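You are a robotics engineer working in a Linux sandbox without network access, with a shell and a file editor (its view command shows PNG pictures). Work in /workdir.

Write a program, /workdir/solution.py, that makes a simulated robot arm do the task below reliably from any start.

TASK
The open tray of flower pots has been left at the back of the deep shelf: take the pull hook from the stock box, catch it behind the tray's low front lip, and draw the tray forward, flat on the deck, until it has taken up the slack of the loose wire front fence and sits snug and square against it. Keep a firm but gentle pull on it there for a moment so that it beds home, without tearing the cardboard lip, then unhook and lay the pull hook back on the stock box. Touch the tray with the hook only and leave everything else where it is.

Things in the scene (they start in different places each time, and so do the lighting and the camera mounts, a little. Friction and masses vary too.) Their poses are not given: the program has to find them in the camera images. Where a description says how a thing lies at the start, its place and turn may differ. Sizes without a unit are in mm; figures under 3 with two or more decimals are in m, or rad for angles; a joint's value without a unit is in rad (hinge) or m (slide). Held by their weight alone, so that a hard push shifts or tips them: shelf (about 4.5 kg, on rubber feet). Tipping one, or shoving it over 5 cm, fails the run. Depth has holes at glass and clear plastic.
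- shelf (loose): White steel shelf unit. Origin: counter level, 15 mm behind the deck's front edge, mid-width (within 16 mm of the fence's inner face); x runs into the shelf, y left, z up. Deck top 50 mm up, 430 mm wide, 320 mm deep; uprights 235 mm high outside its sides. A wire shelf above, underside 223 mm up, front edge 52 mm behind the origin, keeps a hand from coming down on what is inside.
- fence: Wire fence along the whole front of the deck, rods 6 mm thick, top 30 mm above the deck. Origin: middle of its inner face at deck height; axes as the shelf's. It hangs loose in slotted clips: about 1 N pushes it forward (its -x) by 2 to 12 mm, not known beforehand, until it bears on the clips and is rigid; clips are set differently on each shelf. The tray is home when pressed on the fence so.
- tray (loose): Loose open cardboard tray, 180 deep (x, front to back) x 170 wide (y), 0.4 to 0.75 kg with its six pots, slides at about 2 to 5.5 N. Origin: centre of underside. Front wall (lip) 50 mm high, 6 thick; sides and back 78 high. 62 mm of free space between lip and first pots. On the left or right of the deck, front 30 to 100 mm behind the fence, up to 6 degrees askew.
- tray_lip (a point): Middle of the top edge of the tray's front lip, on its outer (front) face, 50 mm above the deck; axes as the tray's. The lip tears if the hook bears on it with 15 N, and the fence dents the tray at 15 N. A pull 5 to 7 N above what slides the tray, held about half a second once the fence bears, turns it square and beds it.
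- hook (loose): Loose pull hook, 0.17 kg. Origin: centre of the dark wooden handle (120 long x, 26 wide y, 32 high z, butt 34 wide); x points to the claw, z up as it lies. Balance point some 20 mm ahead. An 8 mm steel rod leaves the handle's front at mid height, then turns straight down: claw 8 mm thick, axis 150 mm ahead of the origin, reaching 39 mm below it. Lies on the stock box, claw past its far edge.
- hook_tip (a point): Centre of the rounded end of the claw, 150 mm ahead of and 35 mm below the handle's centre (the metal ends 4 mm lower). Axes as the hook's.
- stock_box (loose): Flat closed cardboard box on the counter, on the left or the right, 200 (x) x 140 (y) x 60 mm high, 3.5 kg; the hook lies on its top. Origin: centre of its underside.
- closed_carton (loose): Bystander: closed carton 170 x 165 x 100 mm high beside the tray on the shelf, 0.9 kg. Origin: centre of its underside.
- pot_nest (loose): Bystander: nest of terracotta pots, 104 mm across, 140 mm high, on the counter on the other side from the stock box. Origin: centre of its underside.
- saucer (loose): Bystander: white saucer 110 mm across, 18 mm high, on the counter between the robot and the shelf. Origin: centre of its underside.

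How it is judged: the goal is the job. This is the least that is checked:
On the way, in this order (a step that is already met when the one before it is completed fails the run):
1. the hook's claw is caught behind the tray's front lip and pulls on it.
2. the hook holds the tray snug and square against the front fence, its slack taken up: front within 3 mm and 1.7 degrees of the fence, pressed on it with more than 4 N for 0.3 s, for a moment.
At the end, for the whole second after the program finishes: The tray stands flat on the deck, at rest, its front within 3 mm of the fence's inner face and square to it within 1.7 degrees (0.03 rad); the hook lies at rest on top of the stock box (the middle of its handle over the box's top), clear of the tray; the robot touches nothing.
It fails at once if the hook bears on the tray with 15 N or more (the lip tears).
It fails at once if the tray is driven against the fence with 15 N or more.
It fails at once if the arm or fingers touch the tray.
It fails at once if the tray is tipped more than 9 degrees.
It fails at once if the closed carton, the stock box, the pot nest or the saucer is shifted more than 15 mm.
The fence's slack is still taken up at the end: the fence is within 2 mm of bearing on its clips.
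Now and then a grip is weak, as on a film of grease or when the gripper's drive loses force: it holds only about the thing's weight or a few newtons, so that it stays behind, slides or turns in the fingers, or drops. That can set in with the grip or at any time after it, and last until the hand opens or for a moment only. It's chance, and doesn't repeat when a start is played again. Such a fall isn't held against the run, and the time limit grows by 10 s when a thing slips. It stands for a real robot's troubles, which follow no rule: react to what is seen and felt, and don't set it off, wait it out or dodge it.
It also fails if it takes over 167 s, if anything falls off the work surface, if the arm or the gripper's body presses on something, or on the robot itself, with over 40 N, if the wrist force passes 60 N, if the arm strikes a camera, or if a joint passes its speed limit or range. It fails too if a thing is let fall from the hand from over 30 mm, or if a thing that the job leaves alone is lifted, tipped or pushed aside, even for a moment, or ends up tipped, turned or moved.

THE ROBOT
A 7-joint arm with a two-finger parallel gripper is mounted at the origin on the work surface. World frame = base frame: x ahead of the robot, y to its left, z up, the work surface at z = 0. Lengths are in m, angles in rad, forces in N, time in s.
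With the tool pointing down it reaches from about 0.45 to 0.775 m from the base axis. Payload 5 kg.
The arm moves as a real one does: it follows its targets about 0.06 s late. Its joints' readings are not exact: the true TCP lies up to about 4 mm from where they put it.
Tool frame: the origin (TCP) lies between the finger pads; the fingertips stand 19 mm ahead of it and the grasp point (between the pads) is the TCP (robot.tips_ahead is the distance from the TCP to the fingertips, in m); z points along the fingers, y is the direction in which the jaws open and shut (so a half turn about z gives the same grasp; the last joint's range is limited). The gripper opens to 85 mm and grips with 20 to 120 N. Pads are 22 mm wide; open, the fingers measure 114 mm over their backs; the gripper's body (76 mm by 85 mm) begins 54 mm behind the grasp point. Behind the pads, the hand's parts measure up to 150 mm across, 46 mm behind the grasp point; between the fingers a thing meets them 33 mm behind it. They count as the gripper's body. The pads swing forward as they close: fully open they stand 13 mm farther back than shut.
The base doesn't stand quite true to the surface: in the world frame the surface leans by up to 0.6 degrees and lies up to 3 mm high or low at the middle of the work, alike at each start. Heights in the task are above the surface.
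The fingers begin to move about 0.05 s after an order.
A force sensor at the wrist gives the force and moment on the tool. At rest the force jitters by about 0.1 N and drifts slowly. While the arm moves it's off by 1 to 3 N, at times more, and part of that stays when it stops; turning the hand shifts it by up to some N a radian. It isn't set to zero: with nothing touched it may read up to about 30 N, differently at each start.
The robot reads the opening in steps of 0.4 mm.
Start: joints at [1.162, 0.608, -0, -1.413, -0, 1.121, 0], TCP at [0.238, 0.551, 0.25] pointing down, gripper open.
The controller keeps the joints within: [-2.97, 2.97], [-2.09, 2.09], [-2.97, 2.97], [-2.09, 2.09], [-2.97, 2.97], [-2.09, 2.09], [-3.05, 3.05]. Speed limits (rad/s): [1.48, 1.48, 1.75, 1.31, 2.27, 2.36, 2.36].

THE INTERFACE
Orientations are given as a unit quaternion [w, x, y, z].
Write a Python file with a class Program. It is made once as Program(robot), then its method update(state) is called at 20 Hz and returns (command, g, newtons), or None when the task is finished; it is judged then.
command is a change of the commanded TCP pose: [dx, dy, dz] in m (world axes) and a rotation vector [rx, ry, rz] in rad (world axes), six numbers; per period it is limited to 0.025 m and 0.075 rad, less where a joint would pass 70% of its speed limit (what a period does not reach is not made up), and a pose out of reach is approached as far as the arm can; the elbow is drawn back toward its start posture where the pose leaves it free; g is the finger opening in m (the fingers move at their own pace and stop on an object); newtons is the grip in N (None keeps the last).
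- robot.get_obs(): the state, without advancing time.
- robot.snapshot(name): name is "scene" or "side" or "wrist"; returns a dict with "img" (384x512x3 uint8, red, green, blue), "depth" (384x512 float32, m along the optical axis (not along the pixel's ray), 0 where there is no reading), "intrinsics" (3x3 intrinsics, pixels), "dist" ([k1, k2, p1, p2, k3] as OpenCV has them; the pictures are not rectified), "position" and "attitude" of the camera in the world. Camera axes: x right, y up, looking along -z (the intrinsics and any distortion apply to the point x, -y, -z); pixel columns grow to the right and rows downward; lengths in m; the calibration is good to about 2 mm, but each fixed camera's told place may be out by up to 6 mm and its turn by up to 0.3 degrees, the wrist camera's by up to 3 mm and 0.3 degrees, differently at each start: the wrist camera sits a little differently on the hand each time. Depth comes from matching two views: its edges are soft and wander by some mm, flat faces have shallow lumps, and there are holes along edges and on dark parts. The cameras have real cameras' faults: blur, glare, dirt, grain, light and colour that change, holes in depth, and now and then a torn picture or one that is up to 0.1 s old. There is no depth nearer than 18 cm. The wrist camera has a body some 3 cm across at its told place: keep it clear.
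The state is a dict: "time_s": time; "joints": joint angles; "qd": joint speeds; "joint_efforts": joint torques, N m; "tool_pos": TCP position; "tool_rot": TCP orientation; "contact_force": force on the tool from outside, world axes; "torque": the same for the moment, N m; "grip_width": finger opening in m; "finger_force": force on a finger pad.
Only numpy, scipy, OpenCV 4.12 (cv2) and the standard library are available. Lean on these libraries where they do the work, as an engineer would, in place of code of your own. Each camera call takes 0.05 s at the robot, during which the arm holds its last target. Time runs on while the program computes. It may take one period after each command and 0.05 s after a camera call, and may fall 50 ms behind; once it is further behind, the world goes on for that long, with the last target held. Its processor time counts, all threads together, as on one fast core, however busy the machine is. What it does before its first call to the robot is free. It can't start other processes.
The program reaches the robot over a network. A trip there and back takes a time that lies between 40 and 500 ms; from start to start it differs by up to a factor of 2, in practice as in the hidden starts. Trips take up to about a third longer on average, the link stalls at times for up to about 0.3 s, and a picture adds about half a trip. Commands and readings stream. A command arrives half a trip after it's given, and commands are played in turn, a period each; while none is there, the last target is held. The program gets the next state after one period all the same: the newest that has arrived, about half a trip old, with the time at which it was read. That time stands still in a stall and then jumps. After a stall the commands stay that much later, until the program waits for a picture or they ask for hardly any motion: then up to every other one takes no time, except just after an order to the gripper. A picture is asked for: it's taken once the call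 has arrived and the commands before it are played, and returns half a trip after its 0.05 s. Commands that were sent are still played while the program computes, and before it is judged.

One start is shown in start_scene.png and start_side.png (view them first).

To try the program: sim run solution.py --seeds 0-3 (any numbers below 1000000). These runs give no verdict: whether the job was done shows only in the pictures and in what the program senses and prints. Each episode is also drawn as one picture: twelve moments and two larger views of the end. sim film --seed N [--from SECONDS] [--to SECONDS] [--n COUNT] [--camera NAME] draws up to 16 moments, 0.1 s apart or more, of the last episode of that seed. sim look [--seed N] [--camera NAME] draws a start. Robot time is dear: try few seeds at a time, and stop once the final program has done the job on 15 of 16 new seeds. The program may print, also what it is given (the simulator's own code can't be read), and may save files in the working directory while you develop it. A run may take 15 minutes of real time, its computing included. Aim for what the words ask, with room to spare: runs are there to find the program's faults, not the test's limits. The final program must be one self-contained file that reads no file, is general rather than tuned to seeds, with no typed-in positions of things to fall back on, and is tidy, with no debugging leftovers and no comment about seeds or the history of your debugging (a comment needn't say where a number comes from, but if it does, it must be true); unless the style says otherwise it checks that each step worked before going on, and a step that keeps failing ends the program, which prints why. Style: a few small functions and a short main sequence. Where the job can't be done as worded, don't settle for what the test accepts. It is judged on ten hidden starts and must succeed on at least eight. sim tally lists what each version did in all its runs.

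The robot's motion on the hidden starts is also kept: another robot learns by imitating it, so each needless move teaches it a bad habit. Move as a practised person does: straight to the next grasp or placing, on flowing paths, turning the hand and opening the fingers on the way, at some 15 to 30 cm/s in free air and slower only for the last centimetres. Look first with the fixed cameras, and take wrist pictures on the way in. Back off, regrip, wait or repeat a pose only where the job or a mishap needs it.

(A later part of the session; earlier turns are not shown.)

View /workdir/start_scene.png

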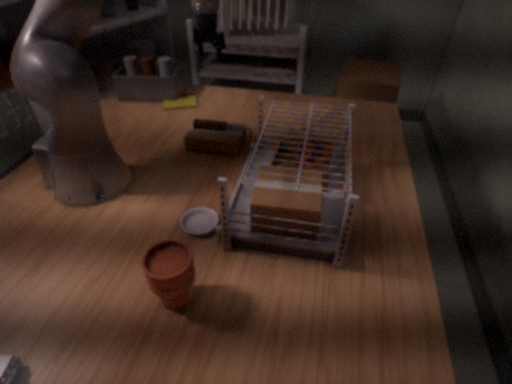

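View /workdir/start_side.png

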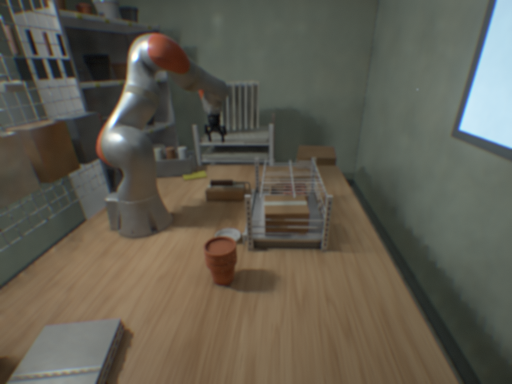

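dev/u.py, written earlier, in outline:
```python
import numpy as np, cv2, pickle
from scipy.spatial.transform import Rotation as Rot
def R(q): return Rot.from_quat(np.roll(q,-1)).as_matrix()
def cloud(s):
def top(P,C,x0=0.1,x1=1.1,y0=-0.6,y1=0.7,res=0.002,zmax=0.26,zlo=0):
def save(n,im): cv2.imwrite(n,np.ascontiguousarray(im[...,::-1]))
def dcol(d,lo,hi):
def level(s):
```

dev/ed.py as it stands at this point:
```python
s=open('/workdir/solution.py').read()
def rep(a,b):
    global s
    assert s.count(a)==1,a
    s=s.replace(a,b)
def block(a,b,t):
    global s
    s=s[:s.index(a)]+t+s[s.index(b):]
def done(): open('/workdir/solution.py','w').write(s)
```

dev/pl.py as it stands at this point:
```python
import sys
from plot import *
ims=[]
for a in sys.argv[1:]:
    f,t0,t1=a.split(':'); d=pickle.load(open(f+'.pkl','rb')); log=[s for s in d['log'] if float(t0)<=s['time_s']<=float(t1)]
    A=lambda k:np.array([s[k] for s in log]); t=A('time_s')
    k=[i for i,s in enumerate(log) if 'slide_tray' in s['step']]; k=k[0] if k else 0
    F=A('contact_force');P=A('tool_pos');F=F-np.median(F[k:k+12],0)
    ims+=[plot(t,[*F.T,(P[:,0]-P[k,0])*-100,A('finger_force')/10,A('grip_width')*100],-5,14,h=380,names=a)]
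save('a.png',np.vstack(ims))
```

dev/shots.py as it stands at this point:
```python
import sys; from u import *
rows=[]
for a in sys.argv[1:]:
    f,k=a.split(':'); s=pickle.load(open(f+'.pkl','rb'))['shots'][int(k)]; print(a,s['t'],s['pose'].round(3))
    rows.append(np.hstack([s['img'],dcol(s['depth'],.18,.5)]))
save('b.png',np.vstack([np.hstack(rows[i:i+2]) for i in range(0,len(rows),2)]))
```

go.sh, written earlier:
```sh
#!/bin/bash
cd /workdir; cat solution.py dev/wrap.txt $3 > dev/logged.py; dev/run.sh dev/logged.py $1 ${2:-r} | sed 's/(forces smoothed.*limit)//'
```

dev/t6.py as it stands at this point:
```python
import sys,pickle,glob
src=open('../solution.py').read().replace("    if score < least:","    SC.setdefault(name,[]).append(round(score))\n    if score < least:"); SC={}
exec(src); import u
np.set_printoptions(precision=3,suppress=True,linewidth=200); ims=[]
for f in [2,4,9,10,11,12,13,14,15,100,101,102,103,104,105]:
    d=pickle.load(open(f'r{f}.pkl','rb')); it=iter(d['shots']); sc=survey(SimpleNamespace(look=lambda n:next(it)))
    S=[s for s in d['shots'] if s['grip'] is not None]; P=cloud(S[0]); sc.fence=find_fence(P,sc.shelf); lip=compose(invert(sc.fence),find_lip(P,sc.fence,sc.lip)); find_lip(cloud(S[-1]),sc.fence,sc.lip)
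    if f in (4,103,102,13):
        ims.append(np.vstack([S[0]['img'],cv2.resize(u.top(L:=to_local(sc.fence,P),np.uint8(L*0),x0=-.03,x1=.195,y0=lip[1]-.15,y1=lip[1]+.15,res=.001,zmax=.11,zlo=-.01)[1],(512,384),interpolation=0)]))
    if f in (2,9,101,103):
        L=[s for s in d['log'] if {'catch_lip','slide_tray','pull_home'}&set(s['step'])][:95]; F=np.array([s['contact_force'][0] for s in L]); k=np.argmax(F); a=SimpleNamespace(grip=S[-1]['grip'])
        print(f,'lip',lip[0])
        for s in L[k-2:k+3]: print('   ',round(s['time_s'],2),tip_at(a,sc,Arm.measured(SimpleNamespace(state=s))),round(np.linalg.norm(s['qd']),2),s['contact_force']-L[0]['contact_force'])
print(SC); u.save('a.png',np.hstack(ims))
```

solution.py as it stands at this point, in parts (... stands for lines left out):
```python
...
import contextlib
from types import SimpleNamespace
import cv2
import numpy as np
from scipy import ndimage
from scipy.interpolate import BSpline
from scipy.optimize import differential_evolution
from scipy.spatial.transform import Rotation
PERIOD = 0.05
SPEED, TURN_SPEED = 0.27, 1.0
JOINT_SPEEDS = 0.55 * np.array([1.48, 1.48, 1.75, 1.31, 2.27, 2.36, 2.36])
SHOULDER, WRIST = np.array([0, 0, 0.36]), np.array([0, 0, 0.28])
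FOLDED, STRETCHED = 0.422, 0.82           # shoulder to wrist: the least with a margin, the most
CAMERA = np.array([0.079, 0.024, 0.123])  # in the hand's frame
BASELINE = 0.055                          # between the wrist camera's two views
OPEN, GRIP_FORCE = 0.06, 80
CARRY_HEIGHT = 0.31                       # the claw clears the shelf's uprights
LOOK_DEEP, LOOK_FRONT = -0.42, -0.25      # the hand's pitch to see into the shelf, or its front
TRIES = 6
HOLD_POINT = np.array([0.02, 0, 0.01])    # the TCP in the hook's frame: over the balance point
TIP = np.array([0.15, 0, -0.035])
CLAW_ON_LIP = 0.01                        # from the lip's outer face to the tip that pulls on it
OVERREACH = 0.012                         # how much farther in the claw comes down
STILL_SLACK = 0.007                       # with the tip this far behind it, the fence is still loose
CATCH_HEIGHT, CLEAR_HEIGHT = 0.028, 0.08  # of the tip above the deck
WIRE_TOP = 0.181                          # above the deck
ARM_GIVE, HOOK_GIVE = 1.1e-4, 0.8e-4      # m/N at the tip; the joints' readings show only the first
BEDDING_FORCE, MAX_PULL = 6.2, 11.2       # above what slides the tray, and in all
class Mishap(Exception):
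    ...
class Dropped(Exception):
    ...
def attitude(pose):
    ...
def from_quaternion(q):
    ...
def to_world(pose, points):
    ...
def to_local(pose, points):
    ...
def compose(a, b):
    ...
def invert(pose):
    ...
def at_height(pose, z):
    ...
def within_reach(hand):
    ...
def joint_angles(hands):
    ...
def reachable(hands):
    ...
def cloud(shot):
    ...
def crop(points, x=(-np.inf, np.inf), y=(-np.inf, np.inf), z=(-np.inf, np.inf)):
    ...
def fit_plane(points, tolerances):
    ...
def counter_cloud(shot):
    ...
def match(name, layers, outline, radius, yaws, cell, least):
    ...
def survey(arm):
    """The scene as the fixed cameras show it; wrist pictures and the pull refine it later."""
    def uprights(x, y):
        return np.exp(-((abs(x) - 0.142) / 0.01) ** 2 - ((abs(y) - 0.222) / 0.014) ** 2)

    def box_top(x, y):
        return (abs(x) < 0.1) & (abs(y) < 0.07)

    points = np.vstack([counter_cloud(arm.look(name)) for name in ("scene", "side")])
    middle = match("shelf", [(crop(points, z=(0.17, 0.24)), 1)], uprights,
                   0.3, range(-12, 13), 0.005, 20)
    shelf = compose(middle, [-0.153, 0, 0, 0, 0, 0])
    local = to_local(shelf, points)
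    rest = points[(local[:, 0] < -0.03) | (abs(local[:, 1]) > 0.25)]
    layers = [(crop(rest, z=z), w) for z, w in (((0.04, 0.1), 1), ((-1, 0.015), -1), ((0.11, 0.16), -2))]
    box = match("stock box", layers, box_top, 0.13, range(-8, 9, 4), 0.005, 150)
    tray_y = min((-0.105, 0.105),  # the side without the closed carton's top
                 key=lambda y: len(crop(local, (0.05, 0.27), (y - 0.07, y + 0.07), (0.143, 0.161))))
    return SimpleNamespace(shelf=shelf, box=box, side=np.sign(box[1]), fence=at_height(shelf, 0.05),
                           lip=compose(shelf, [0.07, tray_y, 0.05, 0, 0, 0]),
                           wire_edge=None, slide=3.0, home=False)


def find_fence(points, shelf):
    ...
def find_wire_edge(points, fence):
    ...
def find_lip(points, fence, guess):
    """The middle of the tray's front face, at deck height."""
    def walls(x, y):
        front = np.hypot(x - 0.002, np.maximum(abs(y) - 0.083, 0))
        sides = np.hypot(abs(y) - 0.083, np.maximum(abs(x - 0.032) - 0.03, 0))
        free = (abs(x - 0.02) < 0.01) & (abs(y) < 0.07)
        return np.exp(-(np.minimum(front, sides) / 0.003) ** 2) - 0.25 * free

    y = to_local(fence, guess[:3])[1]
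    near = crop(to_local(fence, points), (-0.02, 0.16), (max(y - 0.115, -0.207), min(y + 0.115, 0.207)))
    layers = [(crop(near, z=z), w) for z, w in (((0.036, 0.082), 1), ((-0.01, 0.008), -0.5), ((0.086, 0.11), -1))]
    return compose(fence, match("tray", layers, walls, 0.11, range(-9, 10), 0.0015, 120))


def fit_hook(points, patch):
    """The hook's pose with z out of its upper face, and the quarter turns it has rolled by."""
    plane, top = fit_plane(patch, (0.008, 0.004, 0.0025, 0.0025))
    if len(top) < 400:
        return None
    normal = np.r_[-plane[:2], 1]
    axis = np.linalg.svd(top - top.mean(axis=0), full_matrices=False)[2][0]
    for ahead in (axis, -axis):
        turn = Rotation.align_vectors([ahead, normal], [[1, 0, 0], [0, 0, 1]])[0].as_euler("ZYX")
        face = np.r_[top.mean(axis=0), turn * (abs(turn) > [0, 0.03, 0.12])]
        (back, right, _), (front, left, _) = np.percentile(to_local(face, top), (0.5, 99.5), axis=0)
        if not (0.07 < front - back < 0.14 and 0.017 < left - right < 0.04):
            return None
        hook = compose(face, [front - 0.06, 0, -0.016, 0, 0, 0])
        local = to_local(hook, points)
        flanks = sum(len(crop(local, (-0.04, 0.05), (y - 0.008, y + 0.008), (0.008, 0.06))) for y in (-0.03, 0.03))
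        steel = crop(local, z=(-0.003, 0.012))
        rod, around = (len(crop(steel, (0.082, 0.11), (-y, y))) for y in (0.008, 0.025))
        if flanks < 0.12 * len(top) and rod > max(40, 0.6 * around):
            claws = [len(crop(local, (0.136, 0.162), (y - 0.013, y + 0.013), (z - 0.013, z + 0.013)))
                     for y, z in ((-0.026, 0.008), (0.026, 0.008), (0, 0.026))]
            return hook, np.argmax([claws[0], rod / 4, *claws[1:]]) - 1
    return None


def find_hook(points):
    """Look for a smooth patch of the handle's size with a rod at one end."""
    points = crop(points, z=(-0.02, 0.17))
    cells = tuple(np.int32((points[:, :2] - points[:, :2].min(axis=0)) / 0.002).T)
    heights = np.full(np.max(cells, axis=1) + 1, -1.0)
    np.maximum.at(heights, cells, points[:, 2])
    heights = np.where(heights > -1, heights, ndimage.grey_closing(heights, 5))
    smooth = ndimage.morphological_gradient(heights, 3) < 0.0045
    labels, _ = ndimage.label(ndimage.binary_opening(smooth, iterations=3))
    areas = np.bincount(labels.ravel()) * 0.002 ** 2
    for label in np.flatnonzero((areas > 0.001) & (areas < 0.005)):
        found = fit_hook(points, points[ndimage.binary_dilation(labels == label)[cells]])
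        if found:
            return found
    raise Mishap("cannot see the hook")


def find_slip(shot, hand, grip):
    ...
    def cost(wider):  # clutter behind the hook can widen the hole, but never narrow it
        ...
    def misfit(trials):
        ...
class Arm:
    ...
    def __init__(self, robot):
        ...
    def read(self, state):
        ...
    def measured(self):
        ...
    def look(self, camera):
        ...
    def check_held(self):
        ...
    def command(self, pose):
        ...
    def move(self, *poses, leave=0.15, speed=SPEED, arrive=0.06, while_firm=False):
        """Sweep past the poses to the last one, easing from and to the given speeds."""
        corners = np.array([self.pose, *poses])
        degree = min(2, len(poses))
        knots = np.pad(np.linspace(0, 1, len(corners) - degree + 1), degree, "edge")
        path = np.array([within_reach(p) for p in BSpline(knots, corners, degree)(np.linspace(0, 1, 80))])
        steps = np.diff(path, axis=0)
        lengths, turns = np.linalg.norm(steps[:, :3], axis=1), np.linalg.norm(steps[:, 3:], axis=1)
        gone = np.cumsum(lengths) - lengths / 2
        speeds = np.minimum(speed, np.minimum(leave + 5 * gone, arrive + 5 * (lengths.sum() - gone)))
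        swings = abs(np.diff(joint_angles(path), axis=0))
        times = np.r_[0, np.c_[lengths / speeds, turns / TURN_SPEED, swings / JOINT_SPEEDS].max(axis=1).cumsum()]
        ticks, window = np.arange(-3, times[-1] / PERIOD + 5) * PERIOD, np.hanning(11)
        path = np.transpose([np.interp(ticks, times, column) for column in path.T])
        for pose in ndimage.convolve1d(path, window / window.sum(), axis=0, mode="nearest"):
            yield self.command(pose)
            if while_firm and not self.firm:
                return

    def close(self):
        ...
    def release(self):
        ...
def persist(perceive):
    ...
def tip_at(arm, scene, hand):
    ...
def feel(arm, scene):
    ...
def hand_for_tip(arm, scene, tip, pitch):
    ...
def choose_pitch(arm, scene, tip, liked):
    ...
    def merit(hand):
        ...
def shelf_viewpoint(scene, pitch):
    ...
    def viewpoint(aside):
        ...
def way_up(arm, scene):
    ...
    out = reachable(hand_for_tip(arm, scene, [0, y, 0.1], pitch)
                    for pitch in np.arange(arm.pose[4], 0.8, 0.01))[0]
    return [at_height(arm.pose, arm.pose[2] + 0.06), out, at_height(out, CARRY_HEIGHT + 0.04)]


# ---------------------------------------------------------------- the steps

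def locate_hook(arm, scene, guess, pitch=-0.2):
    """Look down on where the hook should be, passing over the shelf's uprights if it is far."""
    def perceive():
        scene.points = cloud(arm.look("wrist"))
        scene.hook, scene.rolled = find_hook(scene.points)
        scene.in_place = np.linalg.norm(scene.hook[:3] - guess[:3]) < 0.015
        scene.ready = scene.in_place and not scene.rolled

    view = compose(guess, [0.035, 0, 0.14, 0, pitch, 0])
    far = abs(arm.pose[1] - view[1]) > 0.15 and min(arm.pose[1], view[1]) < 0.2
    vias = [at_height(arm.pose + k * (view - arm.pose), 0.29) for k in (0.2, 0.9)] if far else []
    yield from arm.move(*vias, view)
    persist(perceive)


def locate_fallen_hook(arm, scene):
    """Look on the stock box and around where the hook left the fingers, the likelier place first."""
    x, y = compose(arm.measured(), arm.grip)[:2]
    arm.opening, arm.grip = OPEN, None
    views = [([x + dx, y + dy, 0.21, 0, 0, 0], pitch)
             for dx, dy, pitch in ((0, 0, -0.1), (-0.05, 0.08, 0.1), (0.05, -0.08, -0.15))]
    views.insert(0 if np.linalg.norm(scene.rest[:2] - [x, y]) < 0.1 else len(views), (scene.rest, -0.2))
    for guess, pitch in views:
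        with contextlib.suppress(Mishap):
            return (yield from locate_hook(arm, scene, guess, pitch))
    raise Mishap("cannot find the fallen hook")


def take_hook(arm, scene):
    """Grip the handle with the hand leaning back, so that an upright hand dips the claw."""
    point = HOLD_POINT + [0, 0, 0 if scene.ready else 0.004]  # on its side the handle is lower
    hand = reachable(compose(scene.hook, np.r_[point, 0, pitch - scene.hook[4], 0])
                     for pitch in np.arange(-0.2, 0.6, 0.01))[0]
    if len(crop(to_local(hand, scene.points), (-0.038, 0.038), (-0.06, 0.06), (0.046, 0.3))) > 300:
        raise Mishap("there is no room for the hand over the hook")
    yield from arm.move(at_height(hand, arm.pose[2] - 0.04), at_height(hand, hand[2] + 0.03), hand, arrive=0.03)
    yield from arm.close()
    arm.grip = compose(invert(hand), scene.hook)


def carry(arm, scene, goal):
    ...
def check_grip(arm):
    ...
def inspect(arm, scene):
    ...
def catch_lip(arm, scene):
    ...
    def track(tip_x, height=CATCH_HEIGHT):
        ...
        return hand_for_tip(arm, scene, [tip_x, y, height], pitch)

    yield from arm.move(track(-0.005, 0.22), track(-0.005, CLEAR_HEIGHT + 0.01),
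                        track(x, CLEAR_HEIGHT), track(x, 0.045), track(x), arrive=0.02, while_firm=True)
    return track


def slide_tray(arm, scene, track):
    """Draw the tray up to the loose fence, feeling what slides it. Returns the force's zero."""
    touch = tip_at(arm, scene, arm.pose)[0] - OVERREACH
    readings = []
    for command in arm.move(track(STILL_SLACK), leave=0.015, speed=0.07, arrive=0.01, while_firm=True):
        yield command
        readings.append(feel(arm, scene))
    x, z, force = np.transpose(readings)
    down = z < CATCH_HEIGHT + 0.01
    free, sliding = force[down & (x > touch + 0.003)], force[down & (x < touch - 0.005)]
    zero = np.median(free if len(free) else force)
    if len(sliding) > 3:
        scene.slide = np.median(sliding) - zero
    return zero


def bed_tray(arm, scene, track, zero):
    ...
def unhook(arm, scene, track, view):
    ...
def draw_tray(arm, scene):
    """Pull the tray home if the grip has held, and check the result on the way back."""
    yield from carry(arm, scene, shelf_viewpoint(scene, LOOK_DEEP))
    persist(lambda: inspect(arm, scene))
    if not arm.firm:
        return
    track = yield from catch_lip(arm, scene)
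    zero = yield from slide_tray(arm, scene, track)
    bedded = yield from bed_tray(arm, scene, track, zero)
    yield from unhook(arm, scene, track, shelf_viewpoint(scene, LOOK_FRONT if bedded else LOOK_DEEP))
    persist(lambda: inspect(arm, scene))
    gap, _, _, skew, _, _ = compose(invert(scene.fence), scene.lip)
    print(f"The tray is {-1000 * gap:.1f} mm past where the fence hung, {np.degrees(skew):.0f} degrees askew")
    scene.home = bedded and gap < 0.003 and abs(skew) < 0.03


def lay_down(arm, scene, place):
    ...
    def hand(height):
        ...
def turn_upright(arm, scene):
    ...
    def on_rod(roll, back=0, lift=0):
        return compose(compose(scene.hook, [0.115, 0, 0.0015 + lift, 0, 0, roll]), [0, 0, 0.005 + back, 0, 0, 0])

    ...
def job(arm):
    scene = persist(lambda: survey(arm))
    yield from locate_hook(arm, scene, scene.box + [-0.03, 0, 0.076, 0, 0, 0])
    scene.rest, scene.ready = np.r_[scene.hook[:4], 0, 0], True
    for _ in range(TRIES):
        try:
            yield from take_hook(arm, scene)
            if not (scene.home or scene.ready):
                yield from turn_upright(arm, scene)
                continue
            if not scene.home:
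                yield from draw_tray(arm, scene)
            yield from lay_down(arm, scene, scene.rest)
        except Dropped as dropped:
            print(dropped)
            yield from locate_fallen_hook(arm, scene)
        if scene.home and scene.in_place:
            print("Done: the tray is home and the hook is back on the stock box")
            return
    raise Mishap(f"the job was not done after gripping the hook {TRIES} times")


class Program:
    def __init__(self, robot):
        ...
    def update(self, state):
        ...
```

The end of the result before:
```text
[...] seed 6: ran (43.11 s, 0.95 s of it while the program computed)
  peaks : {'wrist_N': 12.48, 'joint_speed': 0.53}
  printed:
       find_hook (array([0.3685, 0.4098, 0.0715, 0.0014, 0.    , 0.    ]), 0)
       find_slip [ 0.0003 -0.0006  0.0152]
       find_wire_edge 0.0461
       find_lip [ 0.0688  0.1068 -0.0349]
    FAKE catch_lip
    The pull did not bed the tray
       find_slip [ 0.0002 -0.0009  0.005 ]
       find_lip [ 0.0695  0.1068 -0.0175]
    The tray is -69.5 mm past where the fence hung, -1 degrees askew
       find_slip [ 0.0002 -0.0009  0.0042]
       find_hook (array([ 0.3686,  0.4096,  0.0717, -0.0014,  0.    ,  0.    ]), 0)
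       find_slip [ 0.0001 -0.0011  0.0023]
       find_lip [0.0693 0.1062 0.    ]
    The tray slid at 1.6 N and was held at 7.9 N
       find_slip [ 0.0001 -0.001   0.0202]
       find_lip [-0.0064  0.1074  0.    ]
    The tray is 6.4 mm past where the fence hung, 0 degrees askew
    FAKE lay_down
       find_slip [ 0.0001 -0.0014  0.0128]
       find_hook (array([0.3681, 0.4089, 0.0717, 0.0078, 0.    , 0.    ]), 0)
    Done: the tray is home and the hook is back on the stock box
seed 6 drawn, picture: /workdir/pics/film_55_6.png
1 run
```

```bash
cd /workdir/dev; cat > t7.py <<'E'
import sys,pickle,itertools; sys.path.insert(0,'..')
from solution import *
import u
ims=[]
for f in ['w13','r0','r2','r4','r100','r102']:
    d=pickle.load(open(f'{f}.pkl','rb')); it=iter(d['shots']); sc=survey(SimpleNamespace(look=lambda n:next(it)))
    S=[s for s in d['shots'] if s['grip'] is not None]; sc.fence=find_fence(cloud(S[0]),sc.shelf); a=SimpleNamespace(grip=S[0]['grip'])
    end=compose(invert(sc.fence),find_lip(cloud(S[-1]),sc.fence,sc.lip))[0]
    im=np.full((400,600,3),255,np.uint8); X=lambda x:(.016-x)*25000
    for x in range(-8,17,2): cv2.line(im,(int(X(x/1e3)),0),(int(X(x/1e3)),400),(220,)*3); cv2.putText(im,str(x),(int(X(x/1e3)),395),0,.4,(0,0,0))
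    cv2.line(im,(int(X(end+.01)),0),(int(X(end+.01)),400),(0,0,0)); cv2.putText(im,f,(5,15),0,.5,(0,0,0))
    G=[list(g) for k,g in itertools.groupby(d['log'],lambda s:bool({'slide_tray','bed_tray','pull_home','unhook'}&set(s['step']))) if k]
    for L,c in zip(G,[(255,0,0),(0,150,0),(0,0,255)]):
        L=L[14:]; x=np.array([tip_at(a,sc,Arm.measured(SimpleNamespace(state=s))) for s in L]); T=np.array([s['torque'][1] for s in L]); m=x[:,2]<.035
        cv2.polylines(im,[np.int32(np.c_[X(x[m,0]),370+(T[m]-T[3])*200])],False,c)
    ims.append(im)
u.save('a.png',np.vstack([np.hstack(ims[:3]),np.hstack(ims[3:])]))
E
python3 t7.py
```

View /workdir/dev/a.png

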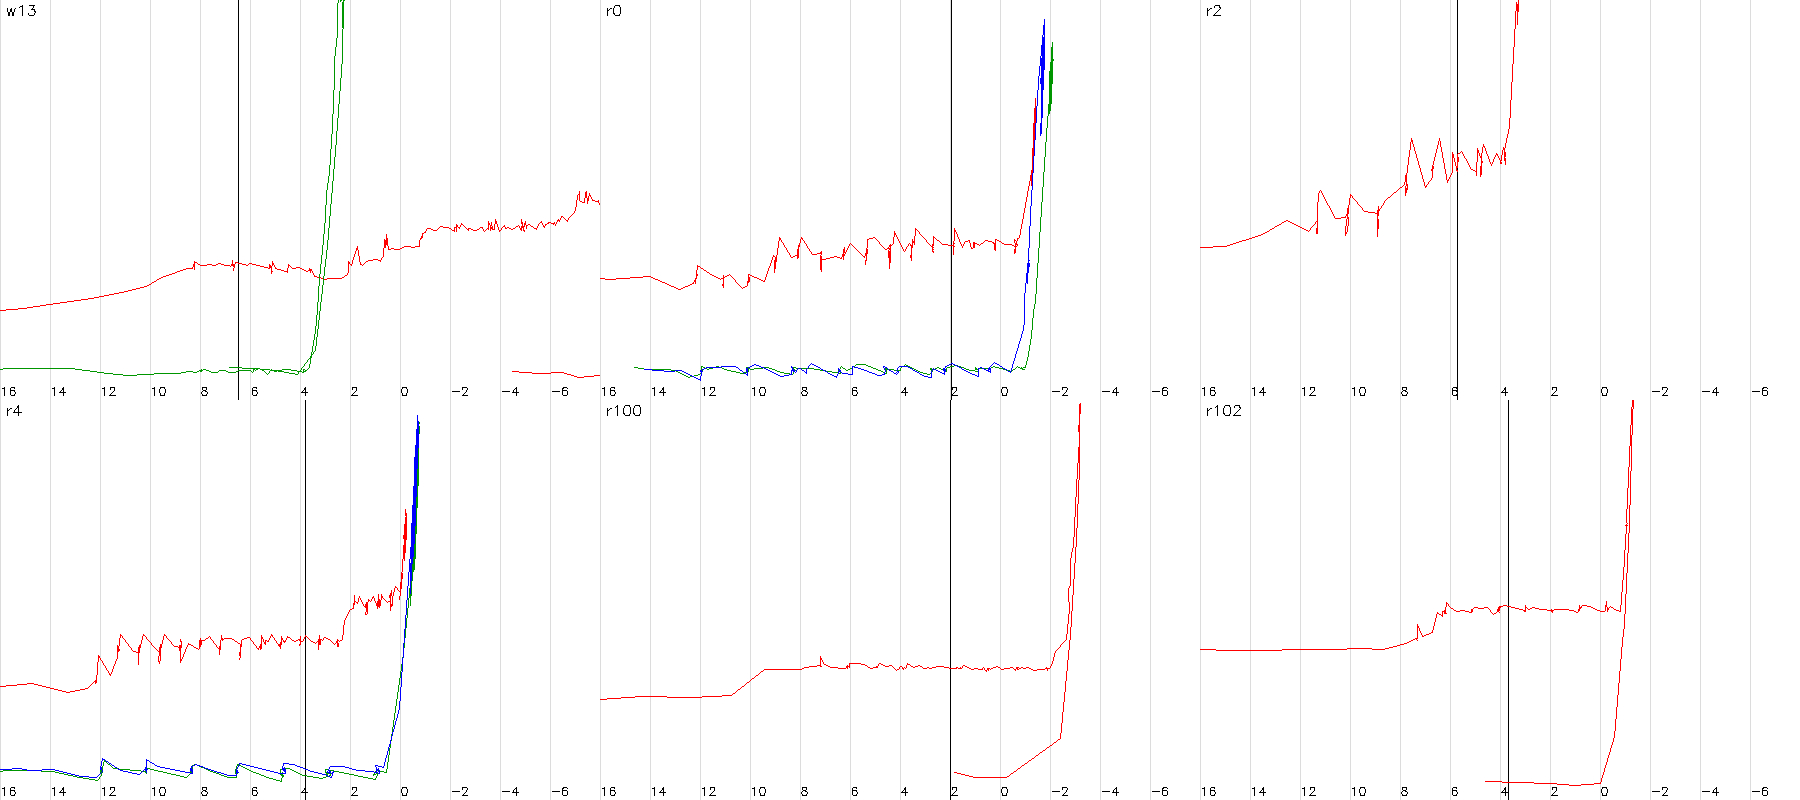

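```bash
cd /workdir/dev; python3 - <<'E'
from ed import *
rep("    layers = [(crop(near, z=z), w) for z, w in (((0.036, 0.082), 1), ((-0.01, 0.008), -0.5), ((0.086, 0.11), -1))]\n","""    layers = [(crop(near, z=(0.036, 0.082)), 1),     # wall tops
              (crop(near, z=(-0.01, 0.008)), -0.5),  # deck and tray floor
              (crop(near, z=(0.086, 0.11)), -1)]     # closed carton
""")
rep("    rest = points[(local","    outside = points[(local")
rep("    layers = [(crop(rest, z=z), w) for z, w in (((0.04, 0.1), 1), ((-1, 0.015), -1), ((0.11, 0.16), -2))]\n","""    layers = [(crop(outside, z=(0.04, 0.1)), 1),      # box top and hook
              (crop(outside, z=(-0.03, 0.015)), -1),  # counter
              (crop(outside, z=(0.11, 0.16)), -2)]    # pot nest
""")
rep("flanks = sum(len(crop(local, (-0.04, 0.05), (y - 0.008, y + 0.008), (0.008, 0.06))) for y in (-0.03, 0.03))","flanks = sum(len(crop(local, (-0.04, 0.05), (y - 0.008, y + 0.008), (0.008, 0.06)))\n                     for y in (-0.03, 0.03))")
rep("        times = np.r_[0, np.c_[lengths / speeds, turns / TURN_SPEED, swings / JOINT_SPEEDS].max(axis=1).cumsum()]","        durations = np.c_[lengths / speeds, turns / TURN_SPEED, swings / JOINT_SPEEDS].max(axis=1)\n        times = np.r_[0, np.cumsum(durations)]")
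rep("        return compose(compose(scene.hook, [0.115, 0, 0.0015 + lift, 0, 0, roll]), [0, 0, 0.005 + back, 0, 0, 0])","        rod = compose(scene.hook, [0.115, 0, 0.0015 + lift, 0, 0, roll])\n        return compose(rod, [0, 0, 0.005 + back, 0, 0, 0])")
done()
E
cd ..; sim run solution.py --seeds 2000-2007 | sed 's/(forces smoothed.*limit)//'
```

```text
seed 2000: ran (31.2 s, 0.46 s of it while the program computed)
  peaks : {'wrist_N': 20.85, 'joint_speed': 0.52}
  printed:
    The tray slid at 1.8 N and was held at 8.3 N
    The tray is 5.8 mm past where the fence hung, 0 degrees askew
    Done: the tray is home and the hook is back on the stock box
seed 2001: ran (31.41 s, 0.44 s of it while the program computed)
  peaks : {'wrist_N': 11.34, 'joint_speed': 0.57}
  printed:
    The tray slid at 1.8 N and was held at 8.9 N
    The tray is 3.9 mm past where the fence hung, 0 degrees askew
    Done: the tray is home and the hook is back on the stock box
seed 2002: ran (28.98 s, 0.45 s of it while the program computed)
  peaks : {'wrist_N': 13.15, 'joint_speed': 0.56}
  printed:
    The tray slid at 1.9 N and was held at 7.5 N
    The tray is 7.7 mm past where the fence hung, 0 degrees askew
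    Done: the tray is home and the hook is back on the stock box
seed 2003: ran (27.61 s, 0.48 s of it while the program computed)
  peaks : {'wrist_N': 11.06, 'joint_speed': 0.55}
  printed:
    The tray slid at 1.2 N and was held at 7.5 N
    The tray is 2.4 mm past where the fence hung, 0 degrees askew
    Done: the tray is home and the hook is back on the stock box
seed 2004: ran (38.21 s, 0.48 s of it while the program computed)
  peaks : {'wrist_N': 13.25, 'joint_speed': 0.57}
  printed:
    The grip is weak: letting go to grip again
    The tray slid at 3.3 N and was held at 11.7 N
    The tray is 7.5 mm past where the fence hung, 0 degrees askew
    Done: the tray is home and the hook is back on the stock box
seed 2005: ran (30.44 s, 0.47 s of it while the program computed)
  peaks : {'wrist_N': 17.09, 'joint_speed': 0.44}
  printed:
    The tray slid at 3.0 N and was held at 9.4 N
    The tray is 10.7 mm past where the fence hung, 0 degrees askew
    Done: the tray is home and the hook is back on the stock box
seed 2006: ran (32.32 s, 0.42 s of it while the program computed)
  peaks : {'wrist_N': 14.88, 'joint_speed': 0.43}
  printed:
    The tray slid at 2.4 N and was held at 9.7 N
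    The tray is 8.2 mm past where the fence hung, 0 degrees askew
    Done: the tray is home and the hook is back on the stock box
seed 2007: ran (31.68 s, 0.42 s of it while the program computed)
  peaks : {'wrist_N': 16.82, 'joint_speed': 0.59}
  printed:
    The tray slid at 3.0 N and was held at 9.2 N
    The tray is 7.0 mm past where the fence hung, 0 degrees askew
    Done: the tray is home and the hook is back on the stock box
seed 2000 drawn, picture: /workdir/pics/film_63_2000.png
seed 2001 drawn, picture: /workdir/pics/film_63_2001.png
seed 2002 drawn, picture: /workdir/pics/film_63_2002.png
seed 2003 drawn, picture: /workdir/pics/film_63_2003.png
seed 2004 drawn, picture: /workdir/pics/film_63_2004.png
seed 2005 drawn, picture: /workdir/pics/film_63_2005.png
seed 2006 drawn, picture: /workdir/pics/film_63_2006.png
seed 2007 drawn, picture: /workdir/pics/film_63_2007.png
8 run
```

```bash
cd /workdir/dev; ./go.sh 2004 | grep -v find_; python3 pl.py r2004:13:30; python3 -c "
import sys,pickle; sys.path.insert(0,'..')
from solution import *
for f in (2004,100,101,102,103,104,105,9,10,15):
    d=pickle.load(open(f'r{f}.pkl','rb')); g=[s for s in d['shots'] if s['grip'] is not None][-1]['grip']
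    L=[s for s in d['log'] if {'slide_tray','bed_tray','pull_home'}&set(s['step'])]; F=np.array([s['contact_force'] for s in L]); F-=np.median(F[8:22],0)
    x=np.array([to_world(compose(Arm.measured(SimpleNamespace(state=s)),g),TIP)[0] for s in L]); k=len(L)-np.argmax(F[::-1,0]<F[-1,0]-4)-1
    print(f,'peak',F[30:,0].max().round(1),'norm',np.linalg.norm(F[30:],axis=1).max().round(1),'hook give',(-np.polyfit(F[k:,0],x[k:],1)[0]*1e4).round(2))
"
```

View /workdir/dev/a.png

```text
seed 2004: ran (33.52 s, 0.47 s of it while the program computed)
  peaks : {'wrist_N': 12.44, 'joint_speed': 0.59}
  printed:
    The tray slid at 3.0 N and was held at 11.3 N
    The tray is 7.0 mm past where the fence hung, 0 degrees askew
    Done: the tray is home and the hook is back on the stock box
seed 2004 drawn, picture: /workdir/pics/film_64_2004.png
1 run
2004 peak 11.2 norm 11.7 hook give 0.72
100 peak 8.3 norm 8.7 hook give 0.99
101 peak 7.8 norm 8.1 hook give 1.35
102 peak 10.2 norm 11.0 hook give 0.66
103 peak 7.7 norm 8.0 hook give 1.2
104 peak 8.8 norm 9.3 hook give 0.89
105 peak 9.2 norm 9.7 hook give 0.92
9 peak 9.5 norm 10.1 hook give 0.7
10 peak 9.2 norm 9.6 hook give 1.12
15 peak 9.9 norm 10.3 hook give 0.73
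```

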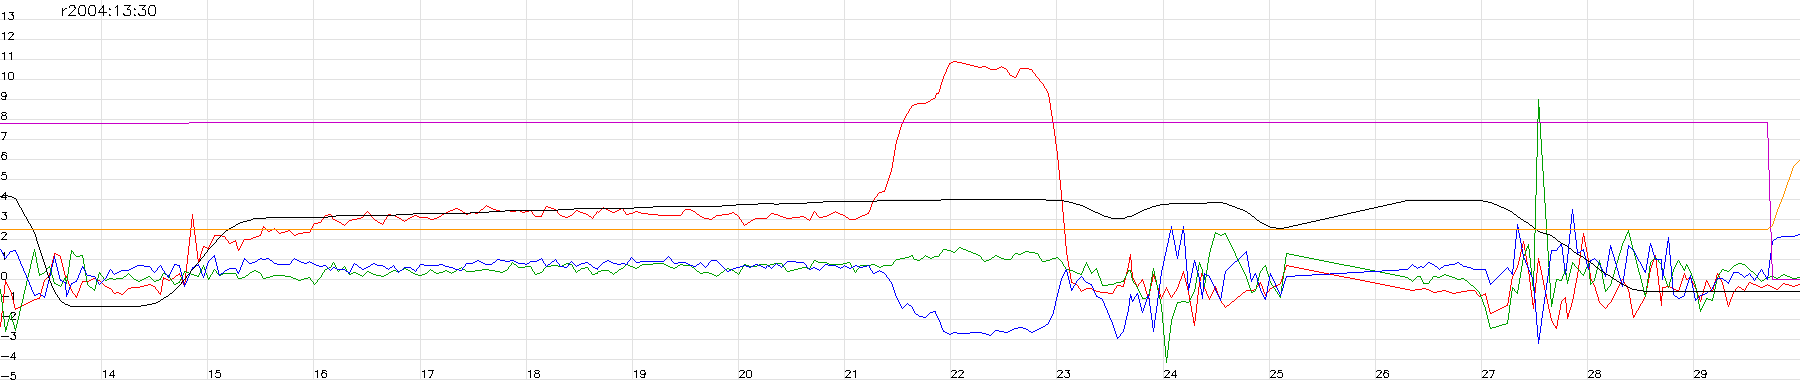

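```bash
cd /workdir/dev; python3 - <<'E'
from ed import *
block("def bed_tray","def unhook",'''def bed_tray(arm, scene, track, zero):
    """Take up the fence's slack and hold the tray on it; True if the pull was felt and held.

    Readings come late, so the command leads the last position read by no more than would
    stretch arm and hook to the wanted force. The arm's give varies with its posture: its share
    starts low and grows only while the tray stands still.
    """
    wanted = min(max(scene.slide, 1.5) + BEDDING_FORCE, MAX_PULL)
    x, stretch, still_at = STILL_SLACK, min(wanted, 8.0), np.inf
    now = start = still_since = firm_since = arm.state["time_s"]
    while arm.firm and x > -0.013 and now < start + 35:
        tip, _, force = feel(arm, scene)
        now, lack = arm.state["time_s"], wanted - (force - zero)
        if tip < still_at - 0.0004:
            still_since, still_at = now, tip
        if lack > 1.2:
            firm_since = now
        if now - max(still_since, firm_since) > 0.5:
            print(f"The tray slid at {scene.slide:.1f} N and was held at {force - zero:.1f} N")
            return True
        if lack < 0 or (lack < 3.5 and now - still_since > 0.7):
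            stretch = min(stretch + 0.03 * lack, MAX_PULL + 2)
        goal = tip - stretch * ARM_GIVE - lack * HOOK_GIVE
        x += np.clip(0.7 * (goal - x), -0.0003, 0.0003 * (lack < 0))
        yield arm.command(track(x))
    print("The pull did not bed the tray")
    return False


''')
done()
E
echo 'BEDDING_FORCE=10' > heavy.txt; for s in 2004 103; do ./go.sh $s h dev/heavy.txt | grep -v find_; done; python3 pl.py h2004:15:36 h103:17:40
```

View /workdir/dev/a.png

```text
seed 2004: ran (33.47 s, 0.42 s of it while the program computed)
  peaks : {'wrist_N': 12.77, 'joint_speed': 0.59}
  printed:
    The tray slid at 3.0 N and was held at 11.2 N
    The tray is 7.0 mm past where the fence hung, 0 degrees askew
    Done: the tray is home and the hook is back on the stock box
seed 2004 drawn, picture: /workdir/pics/film_65_2004.png
1 run
seed 103: ran (38.2 s, 0.52 s of it while the program computed)
  peaks : {'wrist_N': 14.53, 'joint_speed': 0.57}
  printed:
    The tray slid at 1.8 N and was held at 10.2 N
    The tray is 6.9 mm past where the fence hung, 0 degrees askew
    Done: the tray is home and the hook is back on the stock box
seed 103 drawn, picture: /workdir/pics/film_66_103.png
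1 run
```

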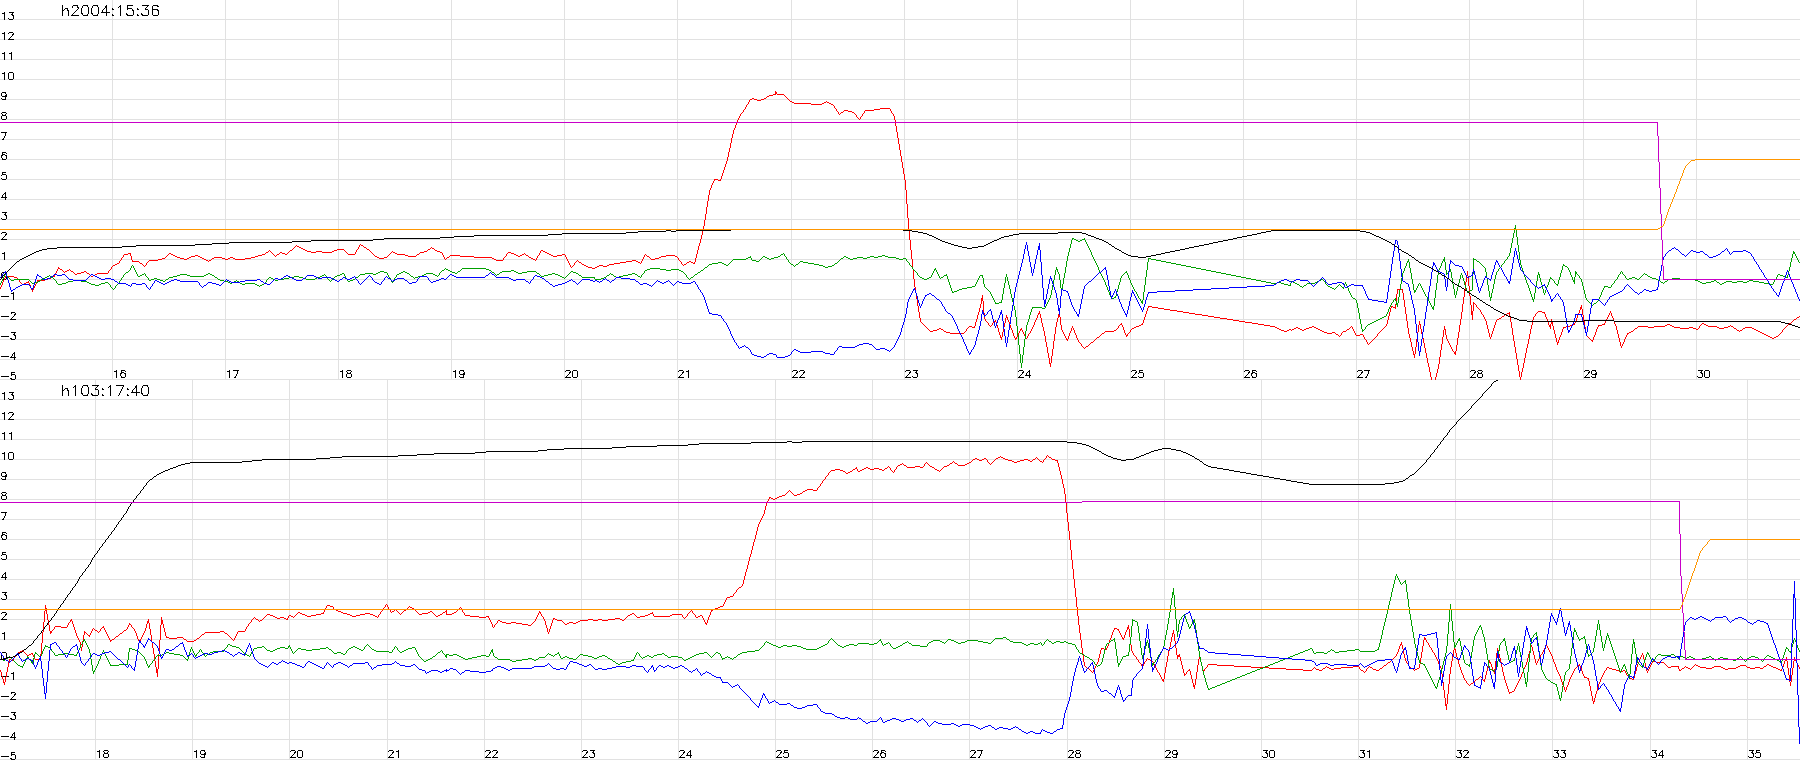

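```bash
cd /workdir; sim run solution.py --seeds 3000-3007 | sed 's/(forces smoothed.*limit)//' | tee dev/f1.txt; [ $(grep -c Done: dev/f1.txt) = 8 ] && sim run solution.py --seeds 3008-3015 | sed 's/(forces smoothed.*limit)//'
```

```text
seed 3000: ran (30.14 s, 0.46 s of it while the program computed)
  peaks : {'wrist_N': 19.46, 'joint_speed': 0.51}
  printed:
    The tray slid at 3.0 N and was held at 8.2 N
    The tray is 4.3 mm past where the fence hung, 0 degrees askew
    Done: the tray is home and the hook is back on the stock box
seed 3001: ran (28.92 s, 0.46 s of it while the program computed)
  peaks : {'wrist_N': 12.5, 'joint_speed': 0.58}
  printed:
    The tray slid at 1.7 N and was held at 9.2 N
    The tray is 5.7 mm past where the fence hung, 0 degrees askew
    Done: the tray is home and the hook is back on the stock box
seed 3002: ran (30.2 s, 0.46 s of it while the program computed)
  peaks : {'wrist_N': 11.57, 'joint_speed': 0.45}
  printed:
    The tray slid at 3.0 N and was held at 8.8 N
    The tray is 4.2 mm past where the fence hung, -0 degrees askew
    Done: the tray is home and the hook is back on the stock box
seed 3003: ran (29.77 s, 0.47 s of it while the program computed)
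  peaks : {'wrist_N': 18.87, 'joint_speed': 0.59}
  printed:
    The tray slid at 2.5 N and was held at 9.5 N
    The tray is 5.5 mm past where the fence hung, 0 degrees askew
    Done: the tray is home and the hook is back on the stock box
seed 3004: ran (8.99 s, 0.11 s of it while the program computed)
  peaks : {'wrist_N': 3.44, 'joint_speed': 0.54}
  printed:
    Looking again: cannot see the hook
    Looking again: cannot see the hook
    Giving up: cannot see the hook
seed 3005: ran (36.24 s, 0.45 s of it while the program computed)
  peaks : {'wrist_N': 11.91, 'joint_speed': 0.57}
  printed:
    The tray slid at 2.4 N and was held at 8.6 N
    The tray is 8.6 mm past where the fence hung, 0 degrees askew
    Done: the tray is home and the hook is back on the stock box
seed 3006: ran (29.5 s, 0.48 s of it while the program computed)
  peaks : {'wrist_N': 17.34, 'joint_speed': 0.51}
  printed:
    The tray slid at 1.6 N and was held at 7.6 N
    The tray is 10.1 mm past where the fence hung, 0 degrees askew
    Done: the tray is home and the hook is back on the stock box
seed 3007: ran (36.3 s, 0.36 s of it while the program computed)
  peaks : {'wrist_N': 11.34, 'joint_speed': 0.51}
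  printed:
    The tray slid at 2.4 N and was held at 8.4 N
    The tray is 7.6 mm past where the fence hung, 0 degrees askew
    Done: the tray is home and the hook is back on the stock box
seed 3000 drawn, picture: /workdir/pics/film_74_3000.png
seed 3001 drawn, picture: /workdir/pics/film_74_3001.png
seed 3002 drawn, picture: /workdir/pics/film_74_3002.png
seed 3003 drawn, picture: /workdir/pics/film_74_3003.png
seed 3004 drawn, picture: /workdir/pics/film_74_3004.png
seed 3005 drawn, picture: /workdir/pics/film_74_3005.png
seed 3006 drawn, picture: /workdir/pics/film_74_3006.png
seed 3007 drawn, picture: /workdir/pics/film_74_3007.png
8 run
```

```bash
cd /workdir/dev; ./go.sh 3004 >/dev/null; python3 shots.py r3004:2 r3004:3; cat > t8.py <<'E'
import sys,pickle,time
src=open('../solution.py').read()
src=src.replace("    areas = ","    cv2.imwrite('a.png',cv2.resize(np.uint8(np.hstack([heights.clip(0,.12)*2000,smooth*255,labels*40])),None,fx=2,fy=2,interpolation=0))\n    areas = ").replace("        if not (0.07","        print(len(top),front-back,left-right,face)\n        if not (0.07").replace("        if flanks","        print(flanks,rod,around)\n        if flanks")
exec(src)
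d=pickle.load(open('r3004.pkl','rb')); print(find_hook(cloud(d['shots'][2])))
E
python3 t8.py 2>&1 | head
```

View /workdir/dev/b.png

View /workdir/dev/a.png

```text
r3004:2 6.2917 [ 0.348 -0.374  0.216  0.07  -0.2    0.   ]
r3004:3 6.8167 [ 0.348 -0.374  0.216  0.07  -0.2    0.   ]
2740 0.06461039154823178 0.02287886868704629 [ 0.35354755 -0.39757462  0.08296019 -2.96051846  0.          0.        ]
Traceback (most recent call last):
  File "/workdir/dev/t8.py", line 5, in <module>
    d=pickle.load(open('r3004.pkl','rb')); print(find_hook(cloud(d['shots'][2])))
                                                 ~~~~~~~~~^^^^^^^^^^^^^^^^^^^^^^
  File "<string>", line 264, in find_hook
Mishap: cannot see the hook
```

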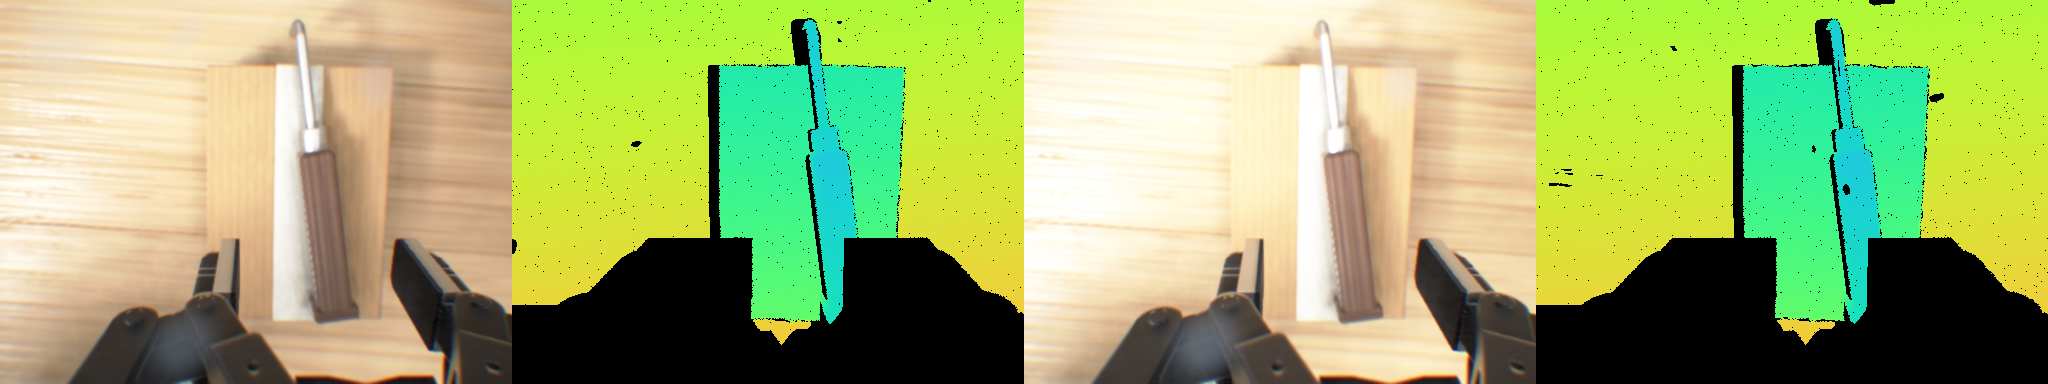

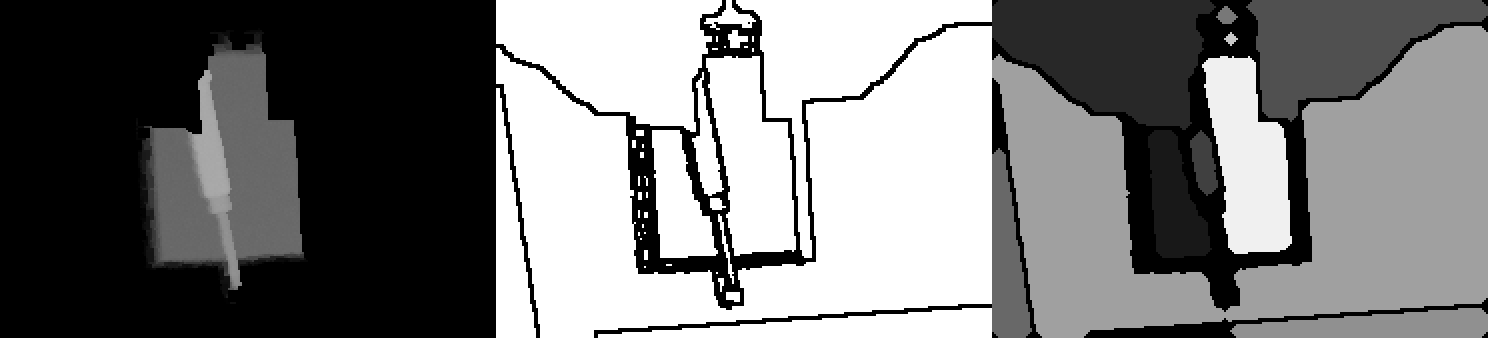

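```bash
cd /workdir/dev; cp ../solution.py old.py; python3 - <<'E'
from ed import *
block("def fit_hook","def find_hook",'''def aim_hook(points, top, ahead, normal):
    """The hook's pose from the front of the handle's upper face and the rod beyond it."""
    turn = Rotation.align_vectors([ahead, normal], [[1, 0, 0], [0, 0, 1]])[0].as_euler("ZYX")
    face = np.r_[top.mean(axis=0), turn * (abs(turn) > [0, 0.03, 0.12])]
    (back, right, _), (front, left, _) = np.percentile(to_local(face, top), (0.5, 99.5), axis=0)
    hook = compose(face, [front - 0.06, 0, -0.016, 0, 0, 0])
    neck = crop(to_local(hook, top), (0.025, 0.05))
    rod = crop(to_local(hook, points), (0.082, 0.125), (-0.025, 0.025), (-0.001, 0.012))
    if not (0.04 < front - back < 0.14 and 0.017 < left - right < 0.04 and min(len(neck), len(rod)) > 40):
        return None
    (x0, y0, _), (x1, y1, _) = np.median(neck, axis=0), np.median(rod, axis=0)
    slope = (y1 - y0) / (x1 - x0)
    return compose(hook, [0, y0 - slope * x0, 0, slope, 0, 0])


def fit_hook(points, patch):
    """The hook's pose with z out of its upper face, and the quarter turns it has rolled by."""
    plane, top = fit_plane(patch, (0.008, 0.004, 0.0025, 0.0025))
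    if len(top) < 400:
        return None
    axis = np.linalg.svd(top - top.mean(axis=0), full_matrices=False)[2][0]
    for ahead in (axis, -axis):
        hook = aim_hook(points, top, ahead, np.r_[-plane[:2], 1])
        if hook is None:
            continue
        local = to_local(hook, points)
        flanks = sum(len(crop(local, (-0.04, 0.05), (y - 0.008, y + 0.008), (0.008, 0.06)))
                     for y in (-0.03, 0.03))
        rod, around = (len(crop(local, (0.082, 0.11), (-y, y), (-0.003, 0.012))) for y in (0.008, 0.025))
        if flanks < 0.12 * len(top) and rod > max(40, 0.6 * around):
            claws = [len(crop(local, (0.136, 0.162), (y - 0.013, y + 0.013), (z - 0.013, z + 0.013)))
                     for y, z in ((-0.026, 0.008), (0.026, 0.008), (0, 0.026))]
            return hook, np.argmax([claws[0], rod / 4, *claws[1:]]) - 1
    return None


''')
rep("(areas > 0.001)","(areas > 0.0005)")
rep('''    for guess, pitch in views:
        with contextlib.suppress(Mishap):
            return (yield from locate_hook(arm, scene, guess, pitch))
    raise Mishap("cannot find the fallen hook")
''','''    yield from search_hook(arm, scene, views)
''')
rep("def locate_fallen_hook",'''def search_hook(arm, scene, views):
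    """Try the (guess, pitch) views in turn until one shows the hook."""
    for guess, pitch in views:
        with contextlib.suppress(Mishap):
            return (yield from locate_hook(arm, scene, guess, pitch))
    raise Mishap("cannot find the hook")


def locate_fallen_hook''')
rep("    yield from locate_hook(arm, scene, scene.box + [-0.03, 0, 0.076, 0, 0, 0])\n","""    on_box = [(scene.box + [x, 0, z, 0, 0, 0], LEAN) for x, z in ((-0.035, 0.076), (-0.07, 0.18))]
    yield from search_hook(arm, scene, on_box)
""")
rep("guess, pitch=-0.2)","guess, pitch=LEAN)"); rep("(scene.rest, -0.2)","(scene.rest, LEAN)"); rep("np.arange(-0.2, 0.6","np.arange(LEAN, 0.6")
rep("TRIES = 6","LEAN = -0.2                               # the hand's pitch over the stock box\nTRIES = 6")
done()
E
cat > t9.py <<'E'
import sys,pickle,glob; sys.path.insert(0,'..')
from solution import *
import old
np.set_printoptions(precision=4,suppress=True,linewidth=200)
def tr(f,s):
    try: return f(cloud(s))
    except (Mishap,old.Mishap): return None
A=[];B=[];miss=0
for f in sorted(glob.glob('r*.pkl')+glob.glob('d*.pkl')):
    for k,s in enumerate(pickle.load(open(f,'rb'))['shots']):
        if s['name']!='wrist': continue
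        n=tr(find_hook,s)
        if s['grip'] is not None:
            if n: print('FALSE',f,k,n)
            continue
        o=tr(old.find_hook,s)
        if not(o and n) or o[1]!=n[1]: print(f,k,o,n); continue
        A.append(n[0]-o[0])
        if s['pose'][2]<.25:
            P=to_local(n[0],cloud(s)); d=s['depth'].copy(); r,c=np.nonzero(d); m=(P[:,0]<.008)&(P[:,1]<.15*P[:,0]*-1); d[r[m],c[m]]=0
            c=tr(find_hook,dict(s,depth=d))
            if c: B.append(c[0]-n[0])
            else: miss+=1
for X in (A,B): X=np.array(X); print(len(X),X.mean(0),X.std(0),abs(X).max(0))
print('missed when cropped',miss)
E
OMP_NUM_THREADS=1 python3 t9.py
```

```text
da10.pkl 3 None (array([ 0.3567,  0.2679,  0.0681, -0.1272,  0.    ,  0.    ]), np.int64(0))
da10.pkl 4 None (array([ 0.3562,  0.2682,  0.0682, -0.1307,  0.    ,  0.    ]), np.int64(0))
da10.pkl 5 None (array([ 0.3567,  0.2676,  0.0681, -0.1228,  0.    ,  0.    ]), np.int64(0))
dc3.pkl 4 None None
dc3.pkl 5 None None
dc3.pkl 6 None None
dc3.pkl 7 None (array([ 0.542 , -0.0913,  0.0303, -1.2591,  0.    ,  0.    ]), np.int64(2))
dc3.pkl 8 None (array([ 0.5422, -0.0914,  0.0303, -1.2606,  0.    ,  0.    ]), np.int64(2))
dc3.pkl 9 None (array([ 0.5421, -0.0911,  0.0302, -1.2581,  0.    ,  0.    ]), np.int64(2))
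r3004.pkl 2 None (array([ 0.3811, -0.3986,  0.067 , -3.1202,  0.    ,  0.    ]), np.int64(0))
r3004.pkl 3 None (array([ 0.3771, -0.3995,  0.067 , -3.126 ,  0.    ,  0.    ]), np.int64(0))
r3004.pkl 4 None (array([ 0.3786, -0.3998,  0.067 , -3.1298,  0.    ,  0.    ]), np.int64(0))
73 [-0.      0.0001  0.     -0.0017  0.      0.    ] [0.0001 0.0003 0.     0.008  0.     0.0003] [0.0006 0.0012 0.     0.0278 0.     0.0028]
67 [ 0.0035 -0.0004 -0.      0.1329 -0.      0.0001] [0.0131 0.0021 0.0001 0.612  0.0003 0.0006] [0.0648 0.0106 0.0002 2.9674 0.0023 0.0049]
missed when cropped 0
```

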